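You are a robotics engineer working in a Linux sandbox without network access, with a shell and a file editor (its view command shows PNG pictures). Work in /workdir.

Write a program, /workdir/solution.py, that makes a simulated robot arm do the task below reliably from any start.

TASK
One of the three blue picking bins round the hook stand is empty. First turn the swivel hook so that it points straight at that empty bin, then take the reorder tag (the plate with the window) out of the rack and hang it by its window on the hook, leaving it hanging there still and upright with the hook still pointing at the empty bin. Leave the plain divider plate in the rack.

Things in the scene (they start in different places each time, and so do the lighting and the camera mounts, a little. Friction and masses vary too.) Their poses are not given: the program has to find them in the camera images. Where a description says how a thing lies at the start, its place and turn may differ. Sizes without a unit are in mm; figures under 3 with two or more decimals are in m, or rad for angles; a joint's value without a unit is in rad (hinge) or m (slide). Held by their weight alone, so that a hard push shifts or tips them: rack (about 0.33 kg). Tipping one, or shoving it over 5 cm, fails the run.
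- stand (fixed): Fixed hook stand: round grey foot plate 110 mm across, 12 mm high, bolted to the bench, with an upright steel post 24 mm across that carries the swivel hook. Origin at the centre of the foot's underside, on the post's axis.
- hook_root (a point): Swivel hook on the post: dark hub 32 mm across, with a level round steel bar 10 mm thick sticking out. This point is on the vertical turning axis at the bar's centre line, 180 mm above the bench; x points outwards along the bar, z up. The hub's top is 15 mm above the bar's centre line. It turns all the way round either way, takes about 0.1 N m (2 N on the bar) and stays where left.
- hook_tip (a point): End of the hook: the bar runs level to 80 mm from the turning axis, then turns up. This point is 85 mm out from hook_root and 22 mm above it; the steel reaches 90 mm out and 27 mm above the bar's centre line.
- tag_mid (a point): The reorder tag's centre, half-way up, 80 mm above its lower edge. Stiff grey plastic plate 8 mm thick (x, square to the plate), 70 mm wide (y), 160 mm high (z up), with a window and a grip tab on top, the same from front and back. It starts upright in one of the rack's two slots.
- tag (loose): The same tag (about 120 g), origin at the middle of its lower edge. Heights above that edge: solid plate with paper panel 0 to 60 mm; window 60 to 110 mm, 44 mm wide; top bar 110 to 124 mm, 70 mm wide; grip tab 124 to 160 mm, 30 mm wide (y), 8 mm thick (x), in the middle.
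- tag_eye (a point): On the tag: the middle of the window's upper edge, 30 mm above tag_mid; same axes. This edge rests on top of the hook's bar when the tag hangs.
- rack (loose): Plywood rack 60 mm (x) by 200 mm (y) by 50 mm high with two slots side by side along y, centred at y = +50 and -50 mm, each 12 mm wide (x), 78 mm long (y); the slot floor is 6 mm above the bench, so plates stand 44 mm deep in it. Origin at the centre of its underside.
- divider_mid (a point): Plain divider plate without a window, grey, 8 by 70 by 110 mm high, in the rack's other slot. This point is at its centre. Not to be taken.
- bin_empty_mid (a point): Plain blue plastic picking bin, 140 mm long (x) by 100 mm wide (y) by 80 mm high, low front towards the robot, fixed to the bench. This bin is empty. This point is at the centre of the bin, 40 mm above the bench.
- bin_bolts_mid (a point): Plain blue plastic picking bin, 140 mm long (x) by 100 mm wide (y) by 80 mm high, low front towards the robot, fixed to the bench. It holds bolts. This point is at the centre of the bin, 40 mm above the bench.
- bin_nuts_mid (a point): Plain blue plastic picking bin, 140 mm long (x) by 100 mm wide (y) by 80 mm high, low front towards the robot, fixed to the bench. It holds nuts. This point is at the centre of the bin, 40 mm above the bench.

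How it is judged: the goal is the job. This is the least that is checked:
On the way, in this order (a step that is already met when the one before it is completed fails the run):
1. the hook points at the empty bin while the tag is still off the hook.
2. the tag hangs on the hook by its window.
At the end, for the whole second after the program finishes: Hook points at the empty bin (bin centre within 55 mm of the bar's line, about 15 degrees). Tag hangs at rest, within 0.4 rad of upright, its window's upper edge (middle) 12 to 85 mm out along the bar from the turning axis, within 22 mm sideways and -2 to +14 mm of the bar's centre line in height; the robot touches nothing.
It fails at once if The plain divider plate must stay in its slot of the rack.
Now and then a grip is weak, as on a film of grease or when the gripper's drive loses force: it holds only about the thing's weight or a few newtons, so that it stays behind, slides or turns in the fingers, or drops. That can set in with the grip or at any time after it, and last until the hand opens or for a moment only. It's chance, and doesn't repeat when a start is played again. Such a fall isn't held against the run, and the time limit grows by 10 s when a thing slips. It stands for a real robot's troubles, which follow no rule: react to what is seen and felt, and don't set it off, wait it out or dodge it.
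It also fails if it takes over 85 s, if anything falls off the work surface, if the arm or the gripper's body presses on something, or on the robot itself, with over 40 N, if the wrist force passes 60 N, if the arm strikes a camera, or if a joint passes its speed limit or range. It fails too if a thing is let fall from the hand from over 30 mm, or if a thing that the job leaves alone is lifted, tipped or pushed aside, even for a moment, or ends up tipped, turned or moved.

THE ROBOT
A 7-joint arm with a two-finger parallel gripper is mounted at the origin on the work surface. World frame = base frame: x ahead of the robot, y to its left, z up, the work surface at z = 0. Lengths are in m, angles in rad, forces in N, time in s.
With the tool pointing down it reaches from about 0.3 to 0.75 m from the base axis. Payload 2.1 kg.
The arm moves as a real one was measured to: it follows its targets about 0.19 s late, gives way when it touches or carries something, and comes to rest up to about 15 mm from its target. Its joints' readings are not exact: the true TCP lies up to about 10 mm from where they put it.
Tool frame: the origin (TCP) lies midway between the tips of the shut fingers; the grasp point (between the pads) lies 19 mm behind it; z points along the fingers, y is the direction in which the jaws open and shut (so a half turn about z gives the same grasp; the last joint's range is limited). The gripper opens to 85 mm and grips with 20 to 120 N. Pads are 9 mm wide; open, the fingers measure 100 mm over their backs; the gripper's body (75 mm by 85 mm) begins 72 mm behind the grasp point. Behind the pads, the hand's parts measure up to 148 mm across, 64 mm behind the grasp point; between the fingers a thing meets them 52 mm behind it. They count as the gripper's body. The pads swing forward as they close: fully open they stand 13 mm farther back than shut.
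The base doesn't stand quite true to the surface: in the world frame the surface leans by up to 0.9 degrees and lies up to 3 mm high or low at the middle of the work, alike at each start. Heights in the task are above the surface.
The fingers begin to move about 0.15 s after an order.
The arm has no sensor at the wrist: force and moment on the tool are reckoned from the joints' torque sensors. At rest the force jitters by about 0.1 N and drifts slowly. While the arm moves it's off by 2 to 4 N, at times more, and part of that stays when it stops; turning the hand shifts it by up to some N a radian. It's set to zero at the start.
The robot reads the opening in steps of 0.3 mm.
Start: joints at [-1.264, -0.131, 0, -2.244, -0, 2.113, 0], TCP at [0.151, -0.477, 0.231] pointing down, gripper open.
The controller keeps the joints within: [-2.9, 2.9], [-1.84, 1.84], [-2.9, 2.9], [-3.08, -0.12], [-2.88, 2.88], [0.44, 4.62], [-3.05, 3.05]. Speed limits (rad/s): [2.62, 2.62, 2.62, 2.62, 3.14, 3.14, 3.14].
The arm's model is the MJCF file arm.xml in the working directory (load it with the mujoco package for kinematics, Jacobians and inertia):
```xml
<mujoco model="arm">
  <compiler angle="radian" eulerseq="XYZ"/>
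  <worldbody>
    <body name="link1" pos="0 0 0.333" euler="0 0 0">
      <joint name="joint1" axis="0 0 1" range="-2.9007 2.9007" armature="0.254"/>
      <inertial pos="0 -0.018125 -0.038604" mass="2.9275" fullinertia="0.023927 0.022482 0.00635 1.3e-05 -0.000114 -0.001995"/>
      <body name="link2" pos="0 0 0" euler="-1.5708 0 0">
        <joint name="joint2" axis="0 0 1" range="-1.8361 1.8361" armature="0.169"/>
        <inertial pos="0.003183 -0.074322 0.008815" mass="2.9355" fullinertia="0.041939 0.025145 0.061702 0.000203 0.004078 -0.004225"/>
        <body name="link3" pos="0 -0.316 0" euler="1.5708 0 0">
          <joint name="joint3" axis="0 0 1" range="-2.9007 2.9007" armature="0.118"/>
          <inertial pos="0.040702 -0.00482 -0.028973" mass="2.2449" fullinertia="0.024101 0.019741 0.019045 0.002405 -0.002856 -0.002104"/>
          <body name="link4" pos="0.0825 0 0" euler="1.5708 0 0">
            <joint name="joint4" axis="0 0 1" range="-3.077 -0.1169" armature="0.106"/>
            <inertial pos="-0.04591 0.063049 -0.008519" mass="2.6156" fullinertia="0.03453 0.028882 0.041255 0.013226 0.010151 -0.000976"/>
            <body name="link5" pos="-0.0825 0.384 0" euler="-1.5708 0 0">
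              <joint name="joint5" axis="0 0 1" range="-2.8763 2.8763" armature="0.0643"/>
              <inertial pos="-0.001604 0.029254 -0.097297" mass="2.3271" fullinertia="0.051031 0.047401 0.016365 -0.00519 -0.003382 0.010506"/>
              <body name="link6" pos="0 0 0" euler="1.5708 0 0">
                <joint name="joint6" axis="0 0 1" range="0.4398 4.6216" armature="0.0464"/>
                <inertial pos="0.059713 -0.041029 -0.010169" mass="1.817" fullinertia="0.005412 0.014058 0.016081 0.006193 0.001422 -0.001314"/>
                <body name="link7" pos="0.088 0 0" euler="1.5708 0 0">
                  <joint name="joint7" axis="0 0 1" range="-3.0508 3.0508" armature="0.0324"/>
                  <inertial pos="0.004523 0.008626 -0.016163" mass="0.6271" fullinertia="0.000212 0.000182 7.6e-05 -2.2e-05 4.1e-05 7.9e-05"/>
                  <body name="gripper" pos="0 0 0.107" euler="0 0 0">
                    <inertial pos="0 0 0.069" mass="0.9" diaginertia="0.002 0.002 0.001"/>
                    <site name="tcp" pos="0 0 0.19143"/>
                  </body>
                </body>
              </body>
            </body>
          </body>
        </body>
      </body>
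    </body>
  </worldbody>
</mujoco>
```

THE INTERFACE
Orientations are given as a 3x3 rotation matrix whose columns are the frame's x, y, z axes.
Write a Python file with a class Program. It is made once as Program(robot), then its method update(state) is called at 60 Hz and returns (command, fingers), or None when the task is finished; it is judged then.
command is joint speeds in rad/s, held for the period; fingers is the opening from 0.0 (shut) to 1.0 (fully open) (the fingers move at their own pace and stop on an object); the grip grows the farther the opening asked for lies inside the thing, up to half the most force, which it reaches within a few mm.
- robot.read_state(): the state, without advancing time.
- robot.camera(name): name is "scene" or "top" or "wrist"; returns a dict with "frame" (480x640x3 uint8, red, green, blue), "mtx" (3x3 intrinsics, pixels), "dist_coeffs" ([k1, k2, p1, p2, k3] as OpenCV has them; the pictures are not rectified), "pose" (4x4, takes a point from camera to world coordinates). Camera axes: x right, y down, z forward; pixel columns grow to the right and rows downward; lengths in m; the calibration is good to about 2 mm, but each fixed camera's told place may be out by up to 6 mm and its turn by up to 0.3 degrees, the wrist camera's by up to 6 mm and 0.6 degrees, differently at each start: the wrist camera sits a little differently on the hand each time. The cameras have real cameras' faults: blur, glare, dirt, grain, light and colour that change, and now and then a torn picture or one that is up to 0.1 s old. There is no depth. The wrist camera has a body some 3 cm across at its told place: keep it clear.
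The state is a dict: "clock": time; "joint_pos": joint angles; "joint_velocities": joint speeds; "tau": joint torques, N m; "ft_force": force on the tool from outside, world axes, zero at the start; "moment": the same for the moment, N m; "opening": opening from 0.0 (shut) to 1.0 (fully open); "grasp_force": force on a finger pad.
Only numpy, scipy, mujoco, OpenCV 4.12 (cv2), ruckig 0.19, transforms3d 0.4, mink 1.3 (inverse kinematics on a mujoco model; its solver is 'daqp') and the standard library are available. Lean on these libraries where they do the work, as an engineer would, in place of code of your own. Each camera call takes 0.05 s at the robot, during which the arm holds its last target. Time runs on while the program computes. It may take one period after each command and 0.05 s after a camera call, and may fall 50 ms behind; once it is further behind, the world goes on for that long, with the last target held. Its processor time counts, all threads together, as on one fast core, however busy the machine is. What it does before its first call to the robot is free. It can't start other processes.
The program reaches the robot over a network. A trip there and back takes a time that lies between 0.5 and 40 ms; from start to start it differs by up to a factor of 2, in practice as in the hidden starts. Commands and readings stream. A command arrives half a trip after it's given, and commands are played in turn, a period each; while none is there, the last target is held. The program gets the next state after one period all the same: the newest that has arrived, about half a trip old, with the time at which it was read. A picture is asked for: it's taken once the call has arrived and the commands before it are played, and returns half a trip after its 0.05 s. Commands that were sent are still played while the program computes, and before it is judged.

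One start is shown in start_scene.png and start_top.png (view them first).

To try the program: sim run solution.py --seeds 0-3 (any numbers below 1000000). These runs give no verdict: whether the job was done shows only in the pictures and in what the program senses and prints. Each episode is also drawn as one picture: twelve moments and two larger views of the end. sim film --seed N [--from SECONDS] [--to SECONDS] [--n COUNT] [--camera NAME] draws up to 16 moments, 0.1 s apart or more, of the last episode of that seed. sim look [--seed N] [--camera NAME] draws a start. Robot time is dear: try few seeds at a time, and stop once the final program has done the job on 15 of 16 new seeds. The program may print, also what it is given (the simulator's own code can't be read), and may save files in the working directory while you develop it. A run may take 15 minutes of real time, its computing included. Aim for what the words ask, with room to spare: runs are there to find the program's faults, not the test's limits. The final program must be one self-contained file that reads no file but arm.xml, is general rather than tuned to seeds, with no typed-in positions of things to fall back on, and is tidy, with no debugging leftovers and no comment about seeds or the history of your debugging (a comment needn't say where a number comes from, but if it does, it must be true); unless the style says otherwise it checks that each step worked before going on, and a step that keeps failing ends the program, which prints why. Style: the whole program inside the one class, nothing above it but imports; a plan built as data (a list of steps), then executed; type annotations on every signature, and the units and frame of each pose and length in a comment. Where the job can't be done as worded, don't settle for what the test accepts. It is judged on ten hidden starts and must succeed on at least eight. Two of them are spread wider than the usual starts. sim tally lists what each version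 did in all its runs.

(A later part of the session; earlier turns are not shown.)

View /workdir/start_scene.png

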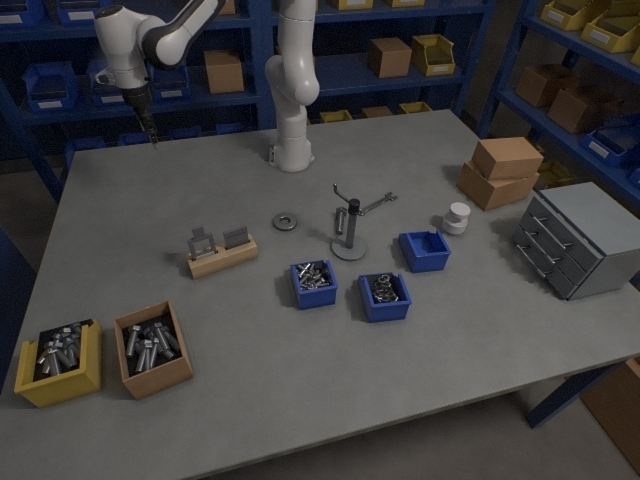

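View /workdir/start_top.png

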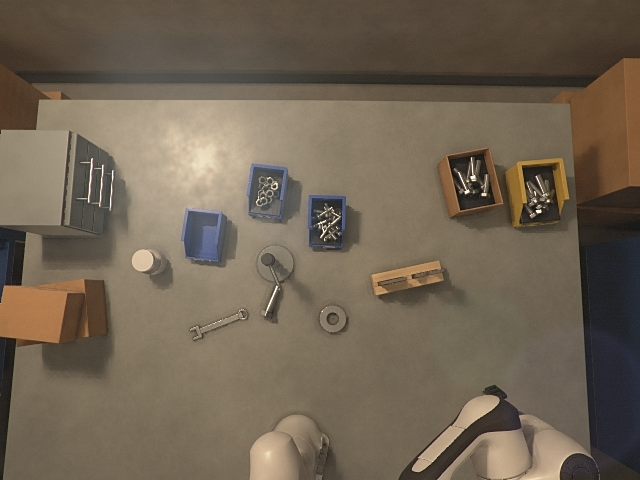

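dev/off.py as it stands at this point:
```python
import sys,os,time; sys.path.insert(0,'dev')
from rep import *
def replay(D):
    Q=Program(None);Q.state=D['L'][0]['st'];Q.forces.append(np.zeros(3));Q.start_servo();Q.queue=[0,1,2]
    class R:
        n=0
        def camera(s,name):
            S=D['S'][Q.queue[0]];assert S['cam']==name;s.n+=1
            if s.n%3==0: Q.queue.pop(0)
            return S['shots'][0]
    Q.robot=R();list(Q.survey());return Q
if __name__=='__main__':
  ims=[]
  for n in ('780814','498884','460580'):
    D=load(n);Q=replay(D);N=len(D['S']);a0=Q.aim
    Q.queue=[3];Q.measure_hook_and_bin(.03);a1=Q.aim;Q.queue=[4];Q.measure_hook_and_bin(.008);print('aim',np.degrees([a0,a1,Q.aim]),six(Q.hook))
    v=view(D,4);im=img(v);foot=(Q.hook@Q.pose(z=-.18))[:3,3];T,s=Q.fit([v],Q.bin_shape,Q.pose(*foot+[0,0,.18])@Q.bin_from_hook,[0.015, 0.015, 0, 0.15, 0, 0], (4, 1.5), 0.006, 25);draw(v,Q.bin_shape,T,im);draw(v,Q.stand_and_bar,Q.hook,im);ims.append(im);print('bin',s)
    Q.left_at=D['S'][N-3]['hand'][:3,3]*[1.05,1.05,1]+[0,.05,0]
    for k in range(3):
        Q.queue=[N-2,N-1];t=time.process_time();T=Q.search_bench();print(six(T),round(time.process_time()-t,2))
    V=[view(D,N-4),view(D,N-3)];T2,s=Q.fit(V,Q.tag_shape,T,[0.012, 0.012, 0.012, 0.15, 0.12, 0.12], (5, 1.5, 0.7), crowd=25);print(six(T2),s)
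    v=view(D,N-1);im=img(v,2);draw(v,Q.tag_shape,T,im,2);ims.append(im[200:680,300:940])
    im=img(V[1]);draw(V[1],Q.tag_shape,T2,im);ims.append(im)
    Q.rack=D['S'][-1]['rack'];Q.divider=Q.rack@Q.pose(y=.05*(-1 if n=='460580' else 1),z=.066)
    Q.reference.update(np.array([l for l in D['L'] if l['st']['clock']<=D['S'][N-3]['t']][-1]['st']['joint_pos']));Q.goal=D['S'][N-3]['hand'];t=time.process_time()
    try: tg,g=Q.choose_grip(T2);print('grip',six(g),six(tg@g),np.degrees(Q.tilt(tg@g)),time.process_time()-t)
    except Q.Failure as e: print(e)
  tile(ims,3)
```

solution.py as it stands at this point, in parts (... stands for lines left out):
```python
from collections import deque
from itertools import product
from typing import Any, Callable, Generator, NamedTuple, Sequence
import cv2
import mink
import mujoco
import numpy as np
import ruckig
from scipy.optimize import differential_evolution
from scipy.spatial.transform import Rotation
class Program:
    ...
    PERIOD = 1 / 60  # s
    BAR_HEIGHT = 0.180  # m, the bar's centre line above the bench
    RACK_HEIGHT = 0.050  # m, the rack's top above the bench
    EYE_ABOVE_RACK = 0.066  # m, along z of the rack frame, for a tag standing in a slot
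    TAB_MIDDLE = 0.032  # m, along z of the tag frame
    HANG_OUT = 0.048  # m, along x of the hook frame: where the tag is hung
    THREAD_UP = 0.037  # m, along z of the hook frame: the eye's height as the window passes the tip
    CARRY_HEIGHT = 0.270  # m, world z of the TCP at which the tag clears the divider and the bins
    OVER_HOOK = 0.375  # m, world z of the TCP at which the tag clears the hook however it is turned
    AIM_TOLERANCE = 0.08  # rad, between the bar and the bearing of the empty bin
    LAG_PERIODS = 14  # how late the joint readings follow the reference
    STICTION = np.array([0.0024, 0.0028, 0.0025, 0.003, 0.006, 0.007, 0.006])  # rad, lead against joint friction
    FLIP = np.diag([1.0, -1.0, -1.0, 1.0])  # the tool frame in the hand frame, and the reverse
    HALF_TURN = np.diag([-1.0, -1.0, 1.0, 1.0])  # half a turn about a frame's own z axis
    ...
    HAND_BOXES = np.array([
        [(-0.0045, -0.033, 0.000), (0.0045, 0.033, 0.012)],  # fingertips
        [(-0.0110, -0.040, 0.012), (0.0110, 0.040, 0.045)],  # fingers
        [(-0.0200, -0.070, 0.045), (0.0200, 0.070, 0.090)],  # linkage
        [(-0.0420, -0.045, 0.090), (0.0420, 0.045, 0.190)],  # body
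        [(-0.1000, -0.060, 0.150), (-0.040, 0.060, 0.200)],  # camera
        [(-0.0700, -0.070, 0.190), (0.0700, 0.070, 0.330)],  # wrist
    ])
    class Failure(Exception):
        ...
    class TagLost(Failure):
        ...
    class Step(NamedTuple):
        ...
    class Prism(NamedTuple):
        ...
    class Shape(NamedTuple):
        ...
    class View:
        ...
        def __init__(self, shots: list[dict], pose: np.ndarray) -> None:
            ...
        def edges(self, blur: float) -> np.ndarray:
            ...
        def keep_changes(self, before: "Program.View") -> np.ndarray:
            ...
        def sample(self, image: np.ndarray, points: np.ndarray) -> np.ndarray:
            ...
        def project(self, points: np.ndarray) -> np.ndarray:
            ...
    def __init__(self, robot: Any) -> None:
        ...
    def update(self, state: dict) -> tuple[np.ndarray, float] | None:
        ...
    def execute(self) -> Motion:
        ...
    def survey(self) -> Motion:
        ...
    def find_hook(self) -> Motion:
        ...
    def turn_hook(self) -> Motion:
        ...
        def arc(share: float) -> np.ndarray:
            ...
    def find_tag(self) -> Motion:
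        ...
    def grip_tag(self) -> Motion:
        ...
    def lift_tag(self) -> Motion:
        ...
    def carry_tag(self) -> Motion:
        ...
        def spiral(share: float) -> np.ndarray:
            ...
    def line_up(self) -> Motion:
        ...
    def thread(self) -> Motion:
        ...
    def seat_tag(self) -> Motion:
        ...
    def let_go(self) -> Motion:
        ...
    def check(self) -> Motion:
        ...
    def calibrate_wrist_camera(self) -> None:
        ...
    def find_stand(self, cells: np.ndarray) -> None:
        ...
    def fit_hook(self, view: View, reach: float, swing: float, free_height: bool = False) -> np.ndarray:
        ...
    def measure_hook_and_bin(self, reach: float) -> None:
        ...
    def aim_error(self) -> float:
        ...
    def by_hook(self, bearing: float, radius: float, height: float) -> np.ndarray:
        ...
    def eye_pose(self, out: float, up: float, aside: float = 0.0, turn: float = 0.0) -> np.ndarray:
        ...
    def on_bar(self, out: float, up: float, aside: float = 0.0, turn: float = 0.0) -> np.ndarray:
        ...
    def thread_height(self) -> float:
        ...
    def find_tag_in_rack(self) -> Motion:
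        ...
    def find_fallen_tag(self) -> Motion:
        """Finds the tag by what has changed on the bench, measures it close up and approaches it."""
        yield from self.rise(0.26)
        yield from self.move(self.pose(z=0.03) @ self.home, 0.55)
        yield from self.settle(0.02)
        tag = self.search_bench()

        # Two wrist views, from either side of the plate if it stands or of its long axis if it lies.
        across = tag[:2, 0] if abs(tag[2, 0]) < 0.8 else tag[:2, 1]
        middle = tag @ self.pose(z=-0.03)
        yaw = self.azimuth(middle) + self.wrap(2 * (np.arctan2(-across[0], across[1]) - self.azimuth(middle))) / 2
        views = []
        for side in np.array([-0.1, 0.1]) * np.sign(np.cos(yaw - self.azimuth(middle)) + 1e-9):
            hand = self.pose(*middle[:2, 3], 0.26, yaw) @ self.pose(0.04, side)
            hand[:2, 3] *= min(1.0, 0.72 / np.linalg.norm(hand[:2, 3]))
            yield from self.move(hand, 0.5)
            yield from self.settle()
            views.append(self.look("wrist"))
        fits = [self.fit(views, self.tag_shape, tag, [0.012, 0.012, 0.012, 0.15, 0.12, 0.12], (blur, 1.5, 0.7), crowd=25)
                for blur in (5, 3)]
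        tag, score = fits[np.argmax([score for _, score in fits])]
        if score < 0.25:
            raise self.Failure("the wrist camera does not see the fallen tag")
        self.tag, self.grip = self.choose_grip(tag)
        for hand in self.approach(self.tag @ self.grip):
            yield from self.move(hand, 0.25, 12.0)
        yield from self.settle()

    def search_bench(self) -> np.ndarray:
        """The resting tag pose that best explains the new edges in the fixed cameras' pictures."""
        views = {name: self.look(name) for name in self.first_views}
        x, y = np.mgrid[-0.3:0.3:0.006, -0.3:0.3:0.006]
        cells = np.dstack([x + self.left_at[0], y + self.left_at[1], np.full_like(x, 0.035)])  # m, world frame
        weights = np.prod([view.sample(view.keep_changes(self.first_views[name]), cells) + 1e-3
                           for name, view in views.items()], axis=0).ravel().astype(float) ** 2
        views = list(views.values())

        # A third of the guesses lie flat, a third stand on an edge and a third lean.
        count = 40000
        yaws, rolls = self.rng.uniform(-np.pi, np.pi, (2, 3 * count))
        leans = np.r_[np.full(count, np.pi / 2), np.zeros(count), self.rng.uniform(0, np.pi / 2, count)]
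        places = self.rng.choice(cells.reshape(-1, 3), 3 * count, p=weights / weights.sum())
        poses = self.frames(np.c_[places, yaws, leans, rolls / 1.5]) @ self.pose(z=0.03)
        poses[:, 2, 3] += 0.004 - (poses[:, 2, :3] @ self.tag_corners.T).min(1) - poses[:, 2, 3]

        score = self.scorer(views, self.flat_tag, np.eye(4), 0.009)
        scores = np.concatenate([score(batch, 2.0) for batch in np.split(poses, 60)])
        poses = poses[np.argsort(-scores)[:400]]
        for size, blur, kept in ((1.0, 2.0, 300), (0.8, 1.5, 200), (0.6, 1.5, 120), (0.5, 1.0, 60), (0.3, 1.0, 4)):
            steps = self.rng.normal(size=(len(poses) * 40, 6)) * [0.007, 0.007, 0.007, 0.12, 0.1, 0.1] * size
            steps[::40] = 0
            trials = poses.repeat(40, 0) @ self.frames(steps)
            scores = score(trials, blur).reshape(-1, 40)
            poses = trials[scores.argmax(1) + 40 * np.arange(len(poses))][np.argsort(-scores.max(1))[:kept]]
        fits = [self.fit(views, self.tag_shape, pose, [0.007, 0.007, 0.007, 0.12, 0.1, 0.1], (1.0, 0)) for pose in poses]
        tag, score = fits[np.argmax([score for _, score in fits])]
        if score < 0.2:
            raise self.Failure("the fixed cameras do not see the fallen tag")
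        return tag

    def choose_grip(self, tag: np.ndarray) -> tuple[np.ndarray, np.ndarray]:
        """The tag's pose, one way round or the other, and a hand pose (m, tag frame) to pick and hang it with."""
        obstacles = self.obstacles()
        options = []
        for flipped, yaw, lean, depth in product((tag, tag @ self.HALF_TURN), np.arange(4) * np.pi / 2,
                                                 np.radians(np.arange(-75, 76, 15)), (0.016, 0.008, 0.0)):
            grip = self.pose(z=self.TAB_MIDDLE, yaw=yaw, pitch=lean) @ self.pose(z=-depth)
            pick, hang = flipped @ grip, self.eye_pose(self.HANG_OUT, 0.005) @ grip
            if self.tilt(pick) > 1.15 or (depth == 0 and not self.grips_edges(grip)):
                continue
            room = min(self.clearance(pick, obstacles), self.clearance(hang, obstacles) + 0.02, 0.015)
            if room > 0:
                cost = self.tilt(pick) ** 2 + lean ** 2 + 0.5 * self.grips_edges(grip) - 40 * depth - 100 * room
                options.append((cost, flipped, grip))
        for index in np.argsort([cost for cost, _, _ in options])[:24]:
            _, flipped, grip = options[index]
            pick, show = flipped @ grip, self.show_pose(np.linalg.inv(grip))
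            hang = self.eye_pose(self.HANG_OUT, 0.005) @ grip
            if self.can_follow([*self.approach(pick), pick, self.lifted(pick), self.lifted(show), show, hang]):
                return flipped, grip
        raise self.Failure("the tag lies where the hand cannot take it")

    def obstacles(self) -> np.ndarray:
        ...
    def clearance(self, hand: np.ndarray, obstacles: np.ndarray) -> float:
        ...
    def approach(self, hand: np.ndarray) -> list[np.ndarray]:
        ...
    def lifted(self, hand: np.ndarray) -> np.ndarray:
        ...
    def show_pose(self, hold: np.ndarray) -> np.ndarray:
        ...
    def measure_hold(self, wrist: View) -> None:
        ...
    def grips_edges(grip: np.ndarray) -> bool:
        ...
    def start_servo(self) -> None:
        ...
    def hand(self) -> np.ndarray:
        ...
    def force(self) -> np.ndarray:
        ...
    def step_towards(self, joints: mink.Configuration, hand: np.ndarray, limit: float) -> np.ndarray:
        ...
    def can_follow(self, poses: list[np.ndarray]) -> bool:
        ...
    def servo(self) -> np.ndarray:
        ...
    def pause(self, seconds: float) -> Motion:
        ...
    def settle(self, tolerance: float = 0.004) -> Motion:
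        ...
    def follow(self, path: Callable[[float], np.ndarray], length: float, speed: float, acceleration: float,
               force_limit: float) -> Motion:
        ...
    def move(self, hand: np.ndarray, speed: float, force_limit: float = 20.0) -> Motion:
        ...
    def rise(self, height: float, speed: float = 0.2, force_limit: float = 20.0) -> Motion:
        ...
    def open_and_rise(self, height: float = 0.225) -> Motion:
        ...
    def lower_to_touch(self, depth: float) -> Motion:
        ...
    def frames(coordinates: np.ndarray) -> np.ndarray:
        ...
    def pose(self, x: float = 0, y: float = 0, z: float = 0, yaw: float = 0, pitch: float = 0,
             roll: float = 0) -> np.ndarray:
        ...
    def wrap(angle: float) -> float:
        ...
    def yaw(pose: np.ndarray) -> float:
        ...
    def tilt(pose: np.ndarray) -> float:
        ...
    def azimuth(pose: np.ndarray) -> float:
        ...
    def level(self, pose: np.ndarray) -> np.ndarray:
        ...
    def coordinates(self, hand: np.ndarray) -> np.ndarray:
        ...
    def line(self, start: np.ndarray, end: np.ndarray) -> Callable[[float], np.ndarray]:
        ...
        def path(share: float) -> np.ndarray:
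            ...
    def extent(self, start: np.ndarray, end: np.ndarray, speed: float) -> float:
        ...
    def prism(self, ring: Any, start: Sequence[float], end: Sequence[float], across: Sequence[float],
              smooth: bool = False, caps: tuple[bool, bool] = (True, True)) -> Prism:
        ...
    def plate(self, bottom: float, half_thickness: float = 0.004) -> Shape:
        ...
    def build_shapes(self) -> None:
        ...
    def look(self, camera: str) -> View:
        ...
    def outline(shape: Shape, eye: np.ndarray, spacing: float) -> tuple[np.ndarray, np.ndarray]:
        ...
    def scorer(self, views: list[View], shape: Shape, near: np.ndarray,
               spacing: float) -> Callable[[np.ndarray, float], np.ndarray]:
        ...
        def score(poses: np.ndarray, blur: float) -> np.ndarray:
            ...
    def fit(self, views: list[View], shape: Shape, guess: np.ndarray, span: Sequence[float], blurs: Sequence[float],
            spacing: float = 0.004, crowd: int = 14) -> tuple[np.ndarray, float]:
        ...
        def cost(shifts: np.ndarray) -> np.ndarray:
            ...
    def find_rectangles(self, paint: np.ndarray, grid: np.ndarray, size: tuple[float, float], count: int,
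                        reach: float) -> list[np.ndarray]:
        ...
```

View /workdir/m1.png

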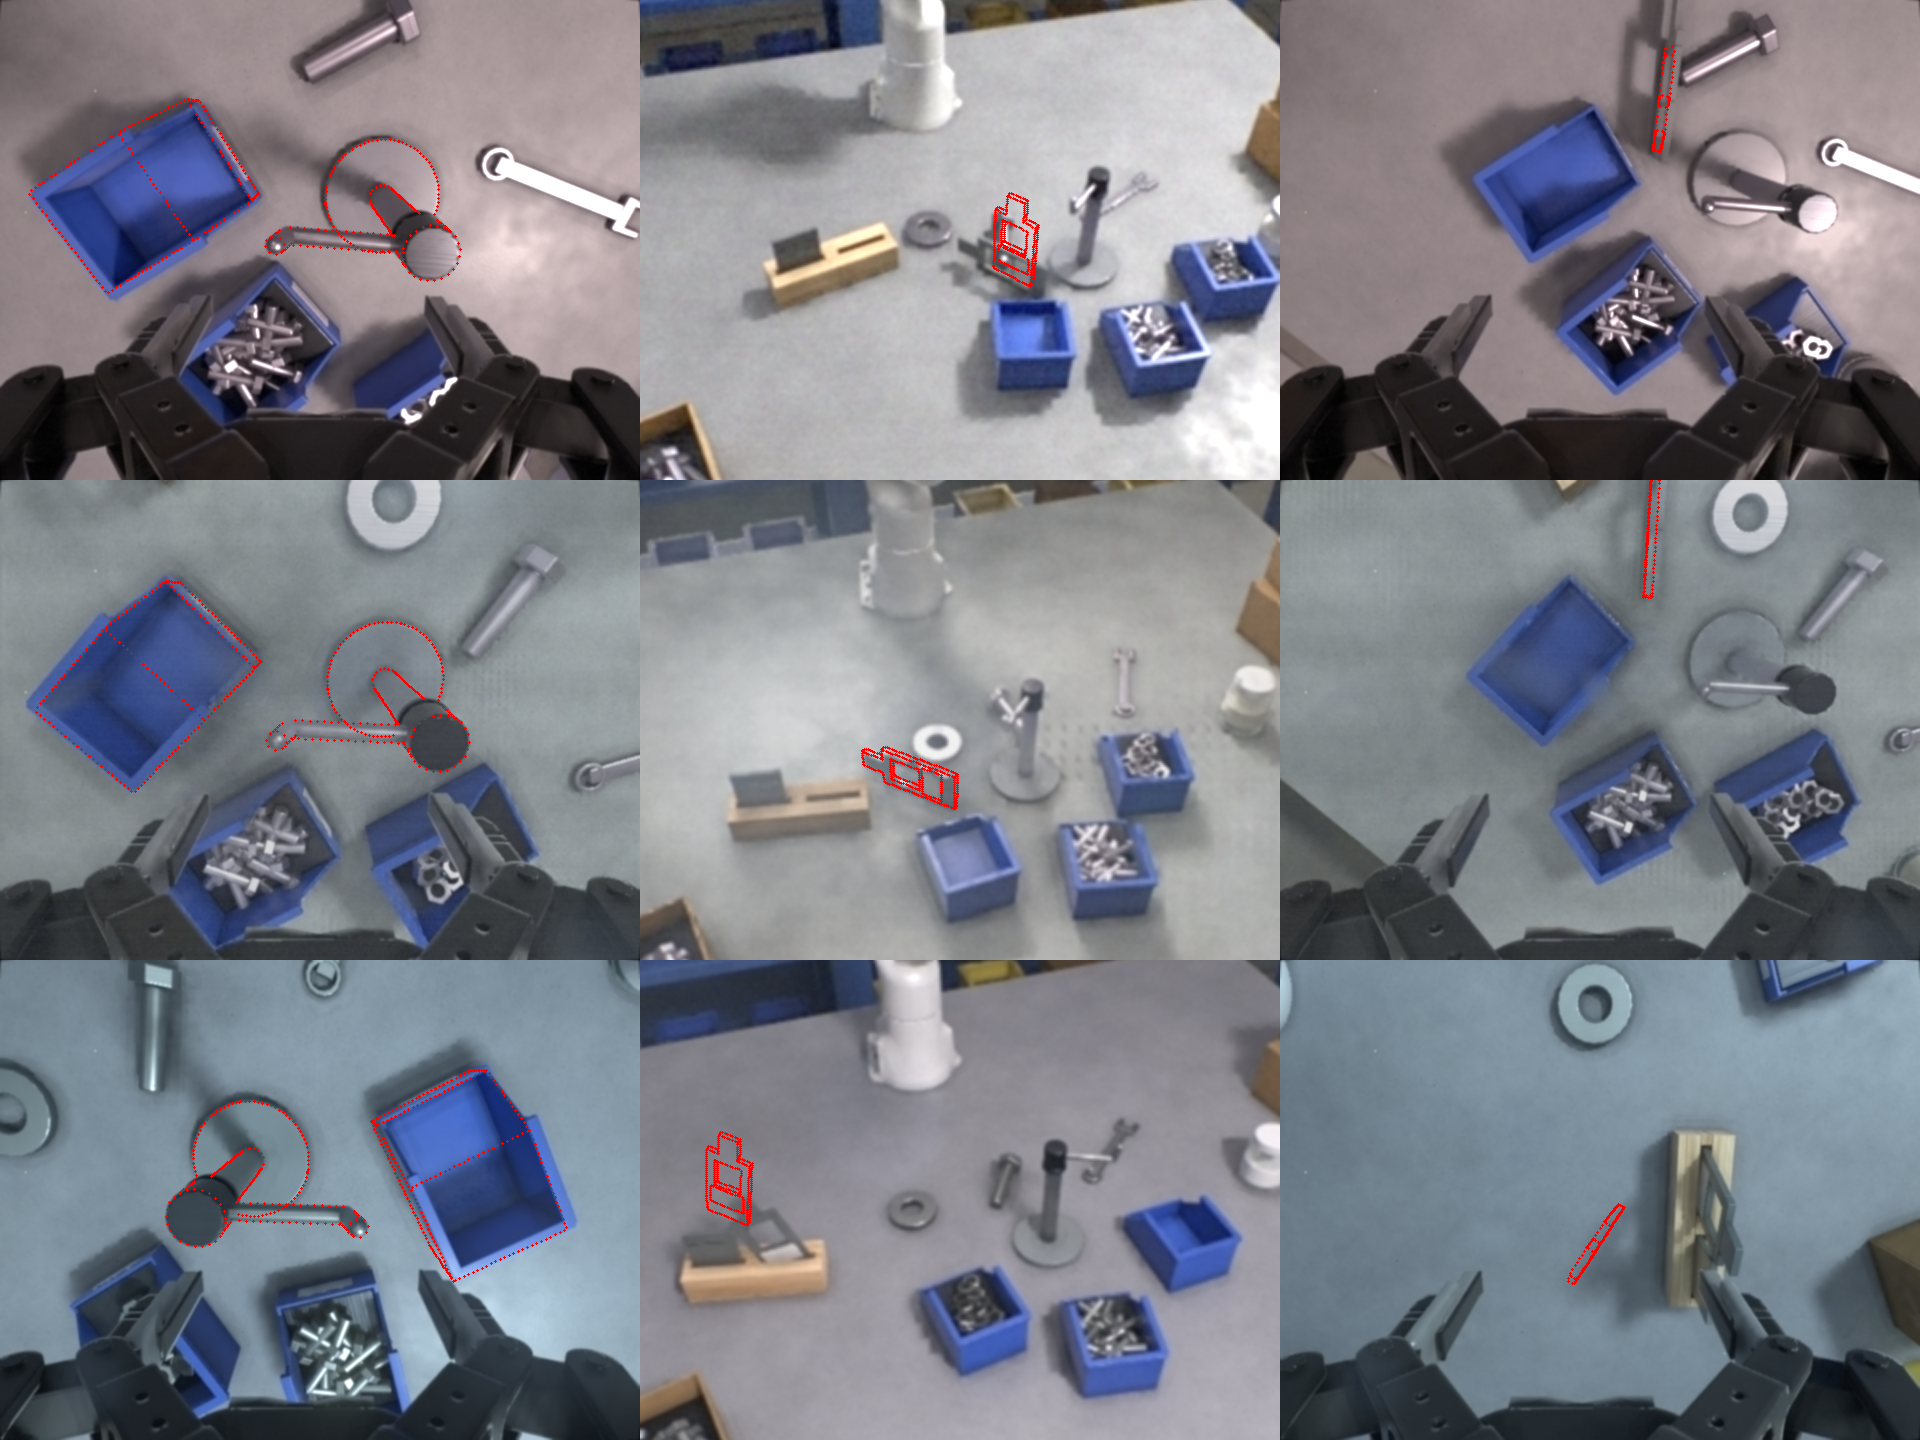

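```bash
cd /workdir; python3 - <<'E'
s=open('solution.py').read()
def sub(a,b,new):
    global s
    i=s.index(a);j=s.index(b,i);s=s[:i]+new+s[j:]
sub("        tag = self.search_bench()","        self.tag, self.grip = self.choose_grip",'''        guesses = self.search_bench()

        # One wrist view slanting at the plate's face from the robot's side, and one from above.
        middle = guesses[0] @ self.pose(z=-0.03)
        across = middle[:2, 0] if abs(middle[2, 0]) < 0.8 else middle[:2, 1]
        yaw = self.azimuth(middle) + self.wrap(2 * (np.arctan2(-across[0], across[1]) - self.azimuth(middle))) / 2
        above = self.pose(*middle[:2, 3], 0.035, yaw)
        side = np.sign(above[:2, 1] @ above[:2, 3])
        views = []
        for hand in (above @ self.pose(roll=0.5 * side) @ self.pose(x=0.02, z=0.27), above @ self.pose(0.02, 0, 0.215)):
            hand[:2, 3] *= min(1.0, 0.73 / np.linalg.norm(hand[:2, 3]))
            yield from self.move(hand, 0.5)
            yield from self.settle()
            views.append(self.look("wrist"))
        span = [0.012, 0.012, 0.012, 0.15, 0.12, 0.12]
        fits = [self.fit(views, self.tag_shape, guess, span, (blur, 1.5, 0.7), crowd=20)
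                for guess, blur in zip([guesses[0], *guesses], (2.5, 5, 4, 4))]
        tag, score = fits[np.argmax([score for _, score in fits])]
        if score < 0.25:
            raise self.Failure("the wrist camera does not see the fallen tag")
''')
sub("    def search_bench","    def choose_grip",'''    def search_bench(self) -> list[np.ndarray]:
        """Up to three resting tag poses that explain the new edges in the fixed cameras' pictures, the best first."""
        views = {name: self.look(name) for name in self.first_views}
        x, y = np.mgrid[-0.3:0.3:0.006, -0.3:0.3:0.006]
        cells = np.dstack([x + self.left_at[0], y + self.left_at[1], np.full_like(x, 0.035)])  # m, world frame
        weights = np.prod([view.sample(view.keep_changes(self.first_views[name]), cells) + 0.005
                           for name, view in views.items()], axis=0).ravel().astype(float) ** 2
        scorers = [(self.scorer([view], self.flat_tag, np.eye(4), 0.009), view.pose[:3, 3]) for view in views.values()]

        def rate(poses: np.ndarray, blur: float) -> np.ndarray:
            # Seen edge-on, the outline fits any line, so a view counts by how much of the face it shows.
            total = np.zeros(len(poses))
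            for score, eye in scorers:
                sight = eye - poses[:, :3, 3]
                facing = np.abs(np.sum(sight * poses[:, :3, 0], axis=1)) / np.linalg.norm(sight, axis=1)
                total += (0.25 + np.minimum(facing, 0.6)) * score(poses, blur)
            return total

        # A third of the guesses lie flat, a third stand on an edge and a third lean; some rest above the bench.
        count = 60000
        yaws, rolls = self.rng.uniform(-np.pi, np.pi, (2, 3 * count))
        leans = np.r_[np.full(count, np.pi / 2), np.zeros(count), self.rng.uniform(0, np.pi / 2, count)]
        places = self.rng.choice(cells.reshape(-1, 3), 3 * count, p=weights / weights.sum())
        poses = self.frames(np.c_[places, yaws, leans, rolls / 1.5]) @ self.pose(z=0.03)
        rests = self.rng.uniform(-0.15, 0.07, 3 * count).clip(0.003)  # m, world z of the lowest corner
        poses[:, 2, 3] = rests - (poses[:, 2, :3] @ self.tag_corners.T).min(1)

        scores = np.concatenate([rate(batch, 2.0) for batch in np.split(poses, 120)])
        poses = poses[np.argsort(-scores)[:600]]
        for size, blur, kept in ((1.0, 2.0, 400), (0.8, 1.5, 250), (0.6, 1.0, 150), (0.4, 1.0, 80), (0.25, 0.0, 80)):
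            steps = self.rng.normal(size=(len(poses) * 40, 6)) * [0.007, 0.007, 0.007, 0.12, 0.1, 0.1] * size
            steps[::40] = 0
            trials = poses.repeat(40, 0) @ self.frames(steps)
            scores = rate(trials, blur).reshape(-1, 40)
            poses = trials[scores.argmax(1) + 40 * np.arange(len(poses))][np.argsort(-scores.max(1))[:kept]]
        if scores.max() < 0.2:
            raise self.Failure("the fixed cameras do not see the fallen tag")
        guesses = []
        while len(poses) and len(guesses) < 3:
            guesses.append(poses[0])
            ends = poses @ np.array([[0, 0, 0.05, 1], [0, 0, -0.11, 1]]).T  # m, world frame
            poses = poses[np.linalg.norm(ends - ends[0], axis=1).max(1) > 0.02]
        return guesses

''')
open('solution.py','w').write(s)
s=open('dev/off.py').read()
s=s.replace("T=Q.search_bench();print(six(T),","G=Q.search_bench();T=G[0];print([six(g) for g in G],")
s=s.replace("tg,g=Q.choose_grip(T2)","tg,g=Q.choose_grip(T)")
open('dev/off.py','w').write(s)
E
OMP_NUM_THREADS=1 timeout 300 python3 dev/off.py
```

View /workdir/m1.png

```text
aim [-46.6831 -47.4715 -49.0905] [499.1, 149.7, 183.5, -51.1, -0.5, 0.7]
bin 0.5553250312805176
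[[465.7, -8.6, 35.7, -50.4, -1.9, 89.3], [467.5, -34.7, 74.7, -37.8, 38.1, 112.3], [468.8, -32.4, 59.3, -32.1, 34.4, 122.6]] 1.07
[[463.8, -8.8, 34.9, -52.1, -2.1, 93.3], [465.9, -34.9, 69.9, -35.4, 37.4, 117.0], [473.5, -12.7, 45.2, 133.8, -2.5, -85.2]] 0.99
[[467.5, -8.5, 36.8, -49.5, -1.2, 89.4], [465.4, -36.6, 74.3, -36.1, 36.3, 115.0], [476.3, -14.1, 49.9, -42.2, 3.0, 81.6]] 1.0
[462.1, -10.2, 20.6, -52.6, 5.9, 86.0] 0.6184501498937607
grip [0.0, 11.3, 20.7, 90.0, -45.0, 0.0] [451.9, -22.2, 25.7, -138.3, 44.4, 1.7] 44.429916405504144 0.07796341999999967
aim [-44.5156 -45.7452 -45.2179] [530.9, 44.7, 181.2, -47.1, -0.6, 0.4]
bin 0.5123664140701294
[[475.5, -154.5, 22.7, 135.7, 2.1, -89.2], [488.1, -156.2, 36.9, -47.6, -1.9, 91.7]] 1.08
[[475.7, -154.7, 23.7, 135.3, 1.3, -89.4], [486.8, -156.1, 34.4, 132.9, 2.2, -92.8], [512.6, -160.4, 66.1, -91.7, 55.7, 11.1]] 0.97
[[475.4, -153.4, 22.9, 135.3, 1.4, -88.2], [480.4, -154.4, 32.7, 132.8, 14.8, -96.2]] 0.95
[484.0, -157.5, 13.7, 132.9, -0.1, -93.8] 0.45538242161273956
grip [0.0, 5.7, 26.3, 90.0, -45.0, 0.0] [456.8, -172.3, 18.1, -133.4, 43.2, 1.9] 43.248561172976274 0.05626565800000094
aim [64.3083 62.9101 62.7154] [526.1, 58.7, 179.3, 62.1, -0.5, -1.1]
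bin 0.594032883644104
[[402.4, -359.5, 69.4, -104.7, 73.8, 50.8], [340.2, -359.6, 100.9, 135.8, 17.1, -24.9], [352.8, -353.1, 104.8, -54.6, -3.8, 32.9]] 1.05
[[440.2, -356.9, 105.8, 178.1, 0.7, -11.7], [330.7, -377.3, 65.2, 137.6, 20.2, -38.0], [336.7, -360.9, 97.8, 137.0, 17.4, -23.1]] 0.99
[[429.5, -345.5, 44.6, 146.1, 46.3, 138.4], [94.2, -497.7, 44.3, 43.5, -7.3, 85.3], [438.3, -346.4, 60.5, -168.6, 75.0, -179.5]] 0.95
[441.2, -337.4, 52.8, 144.4, 31.6, 128.3] 0.20070160925388336
the tag lies where the hand cannot take it
```

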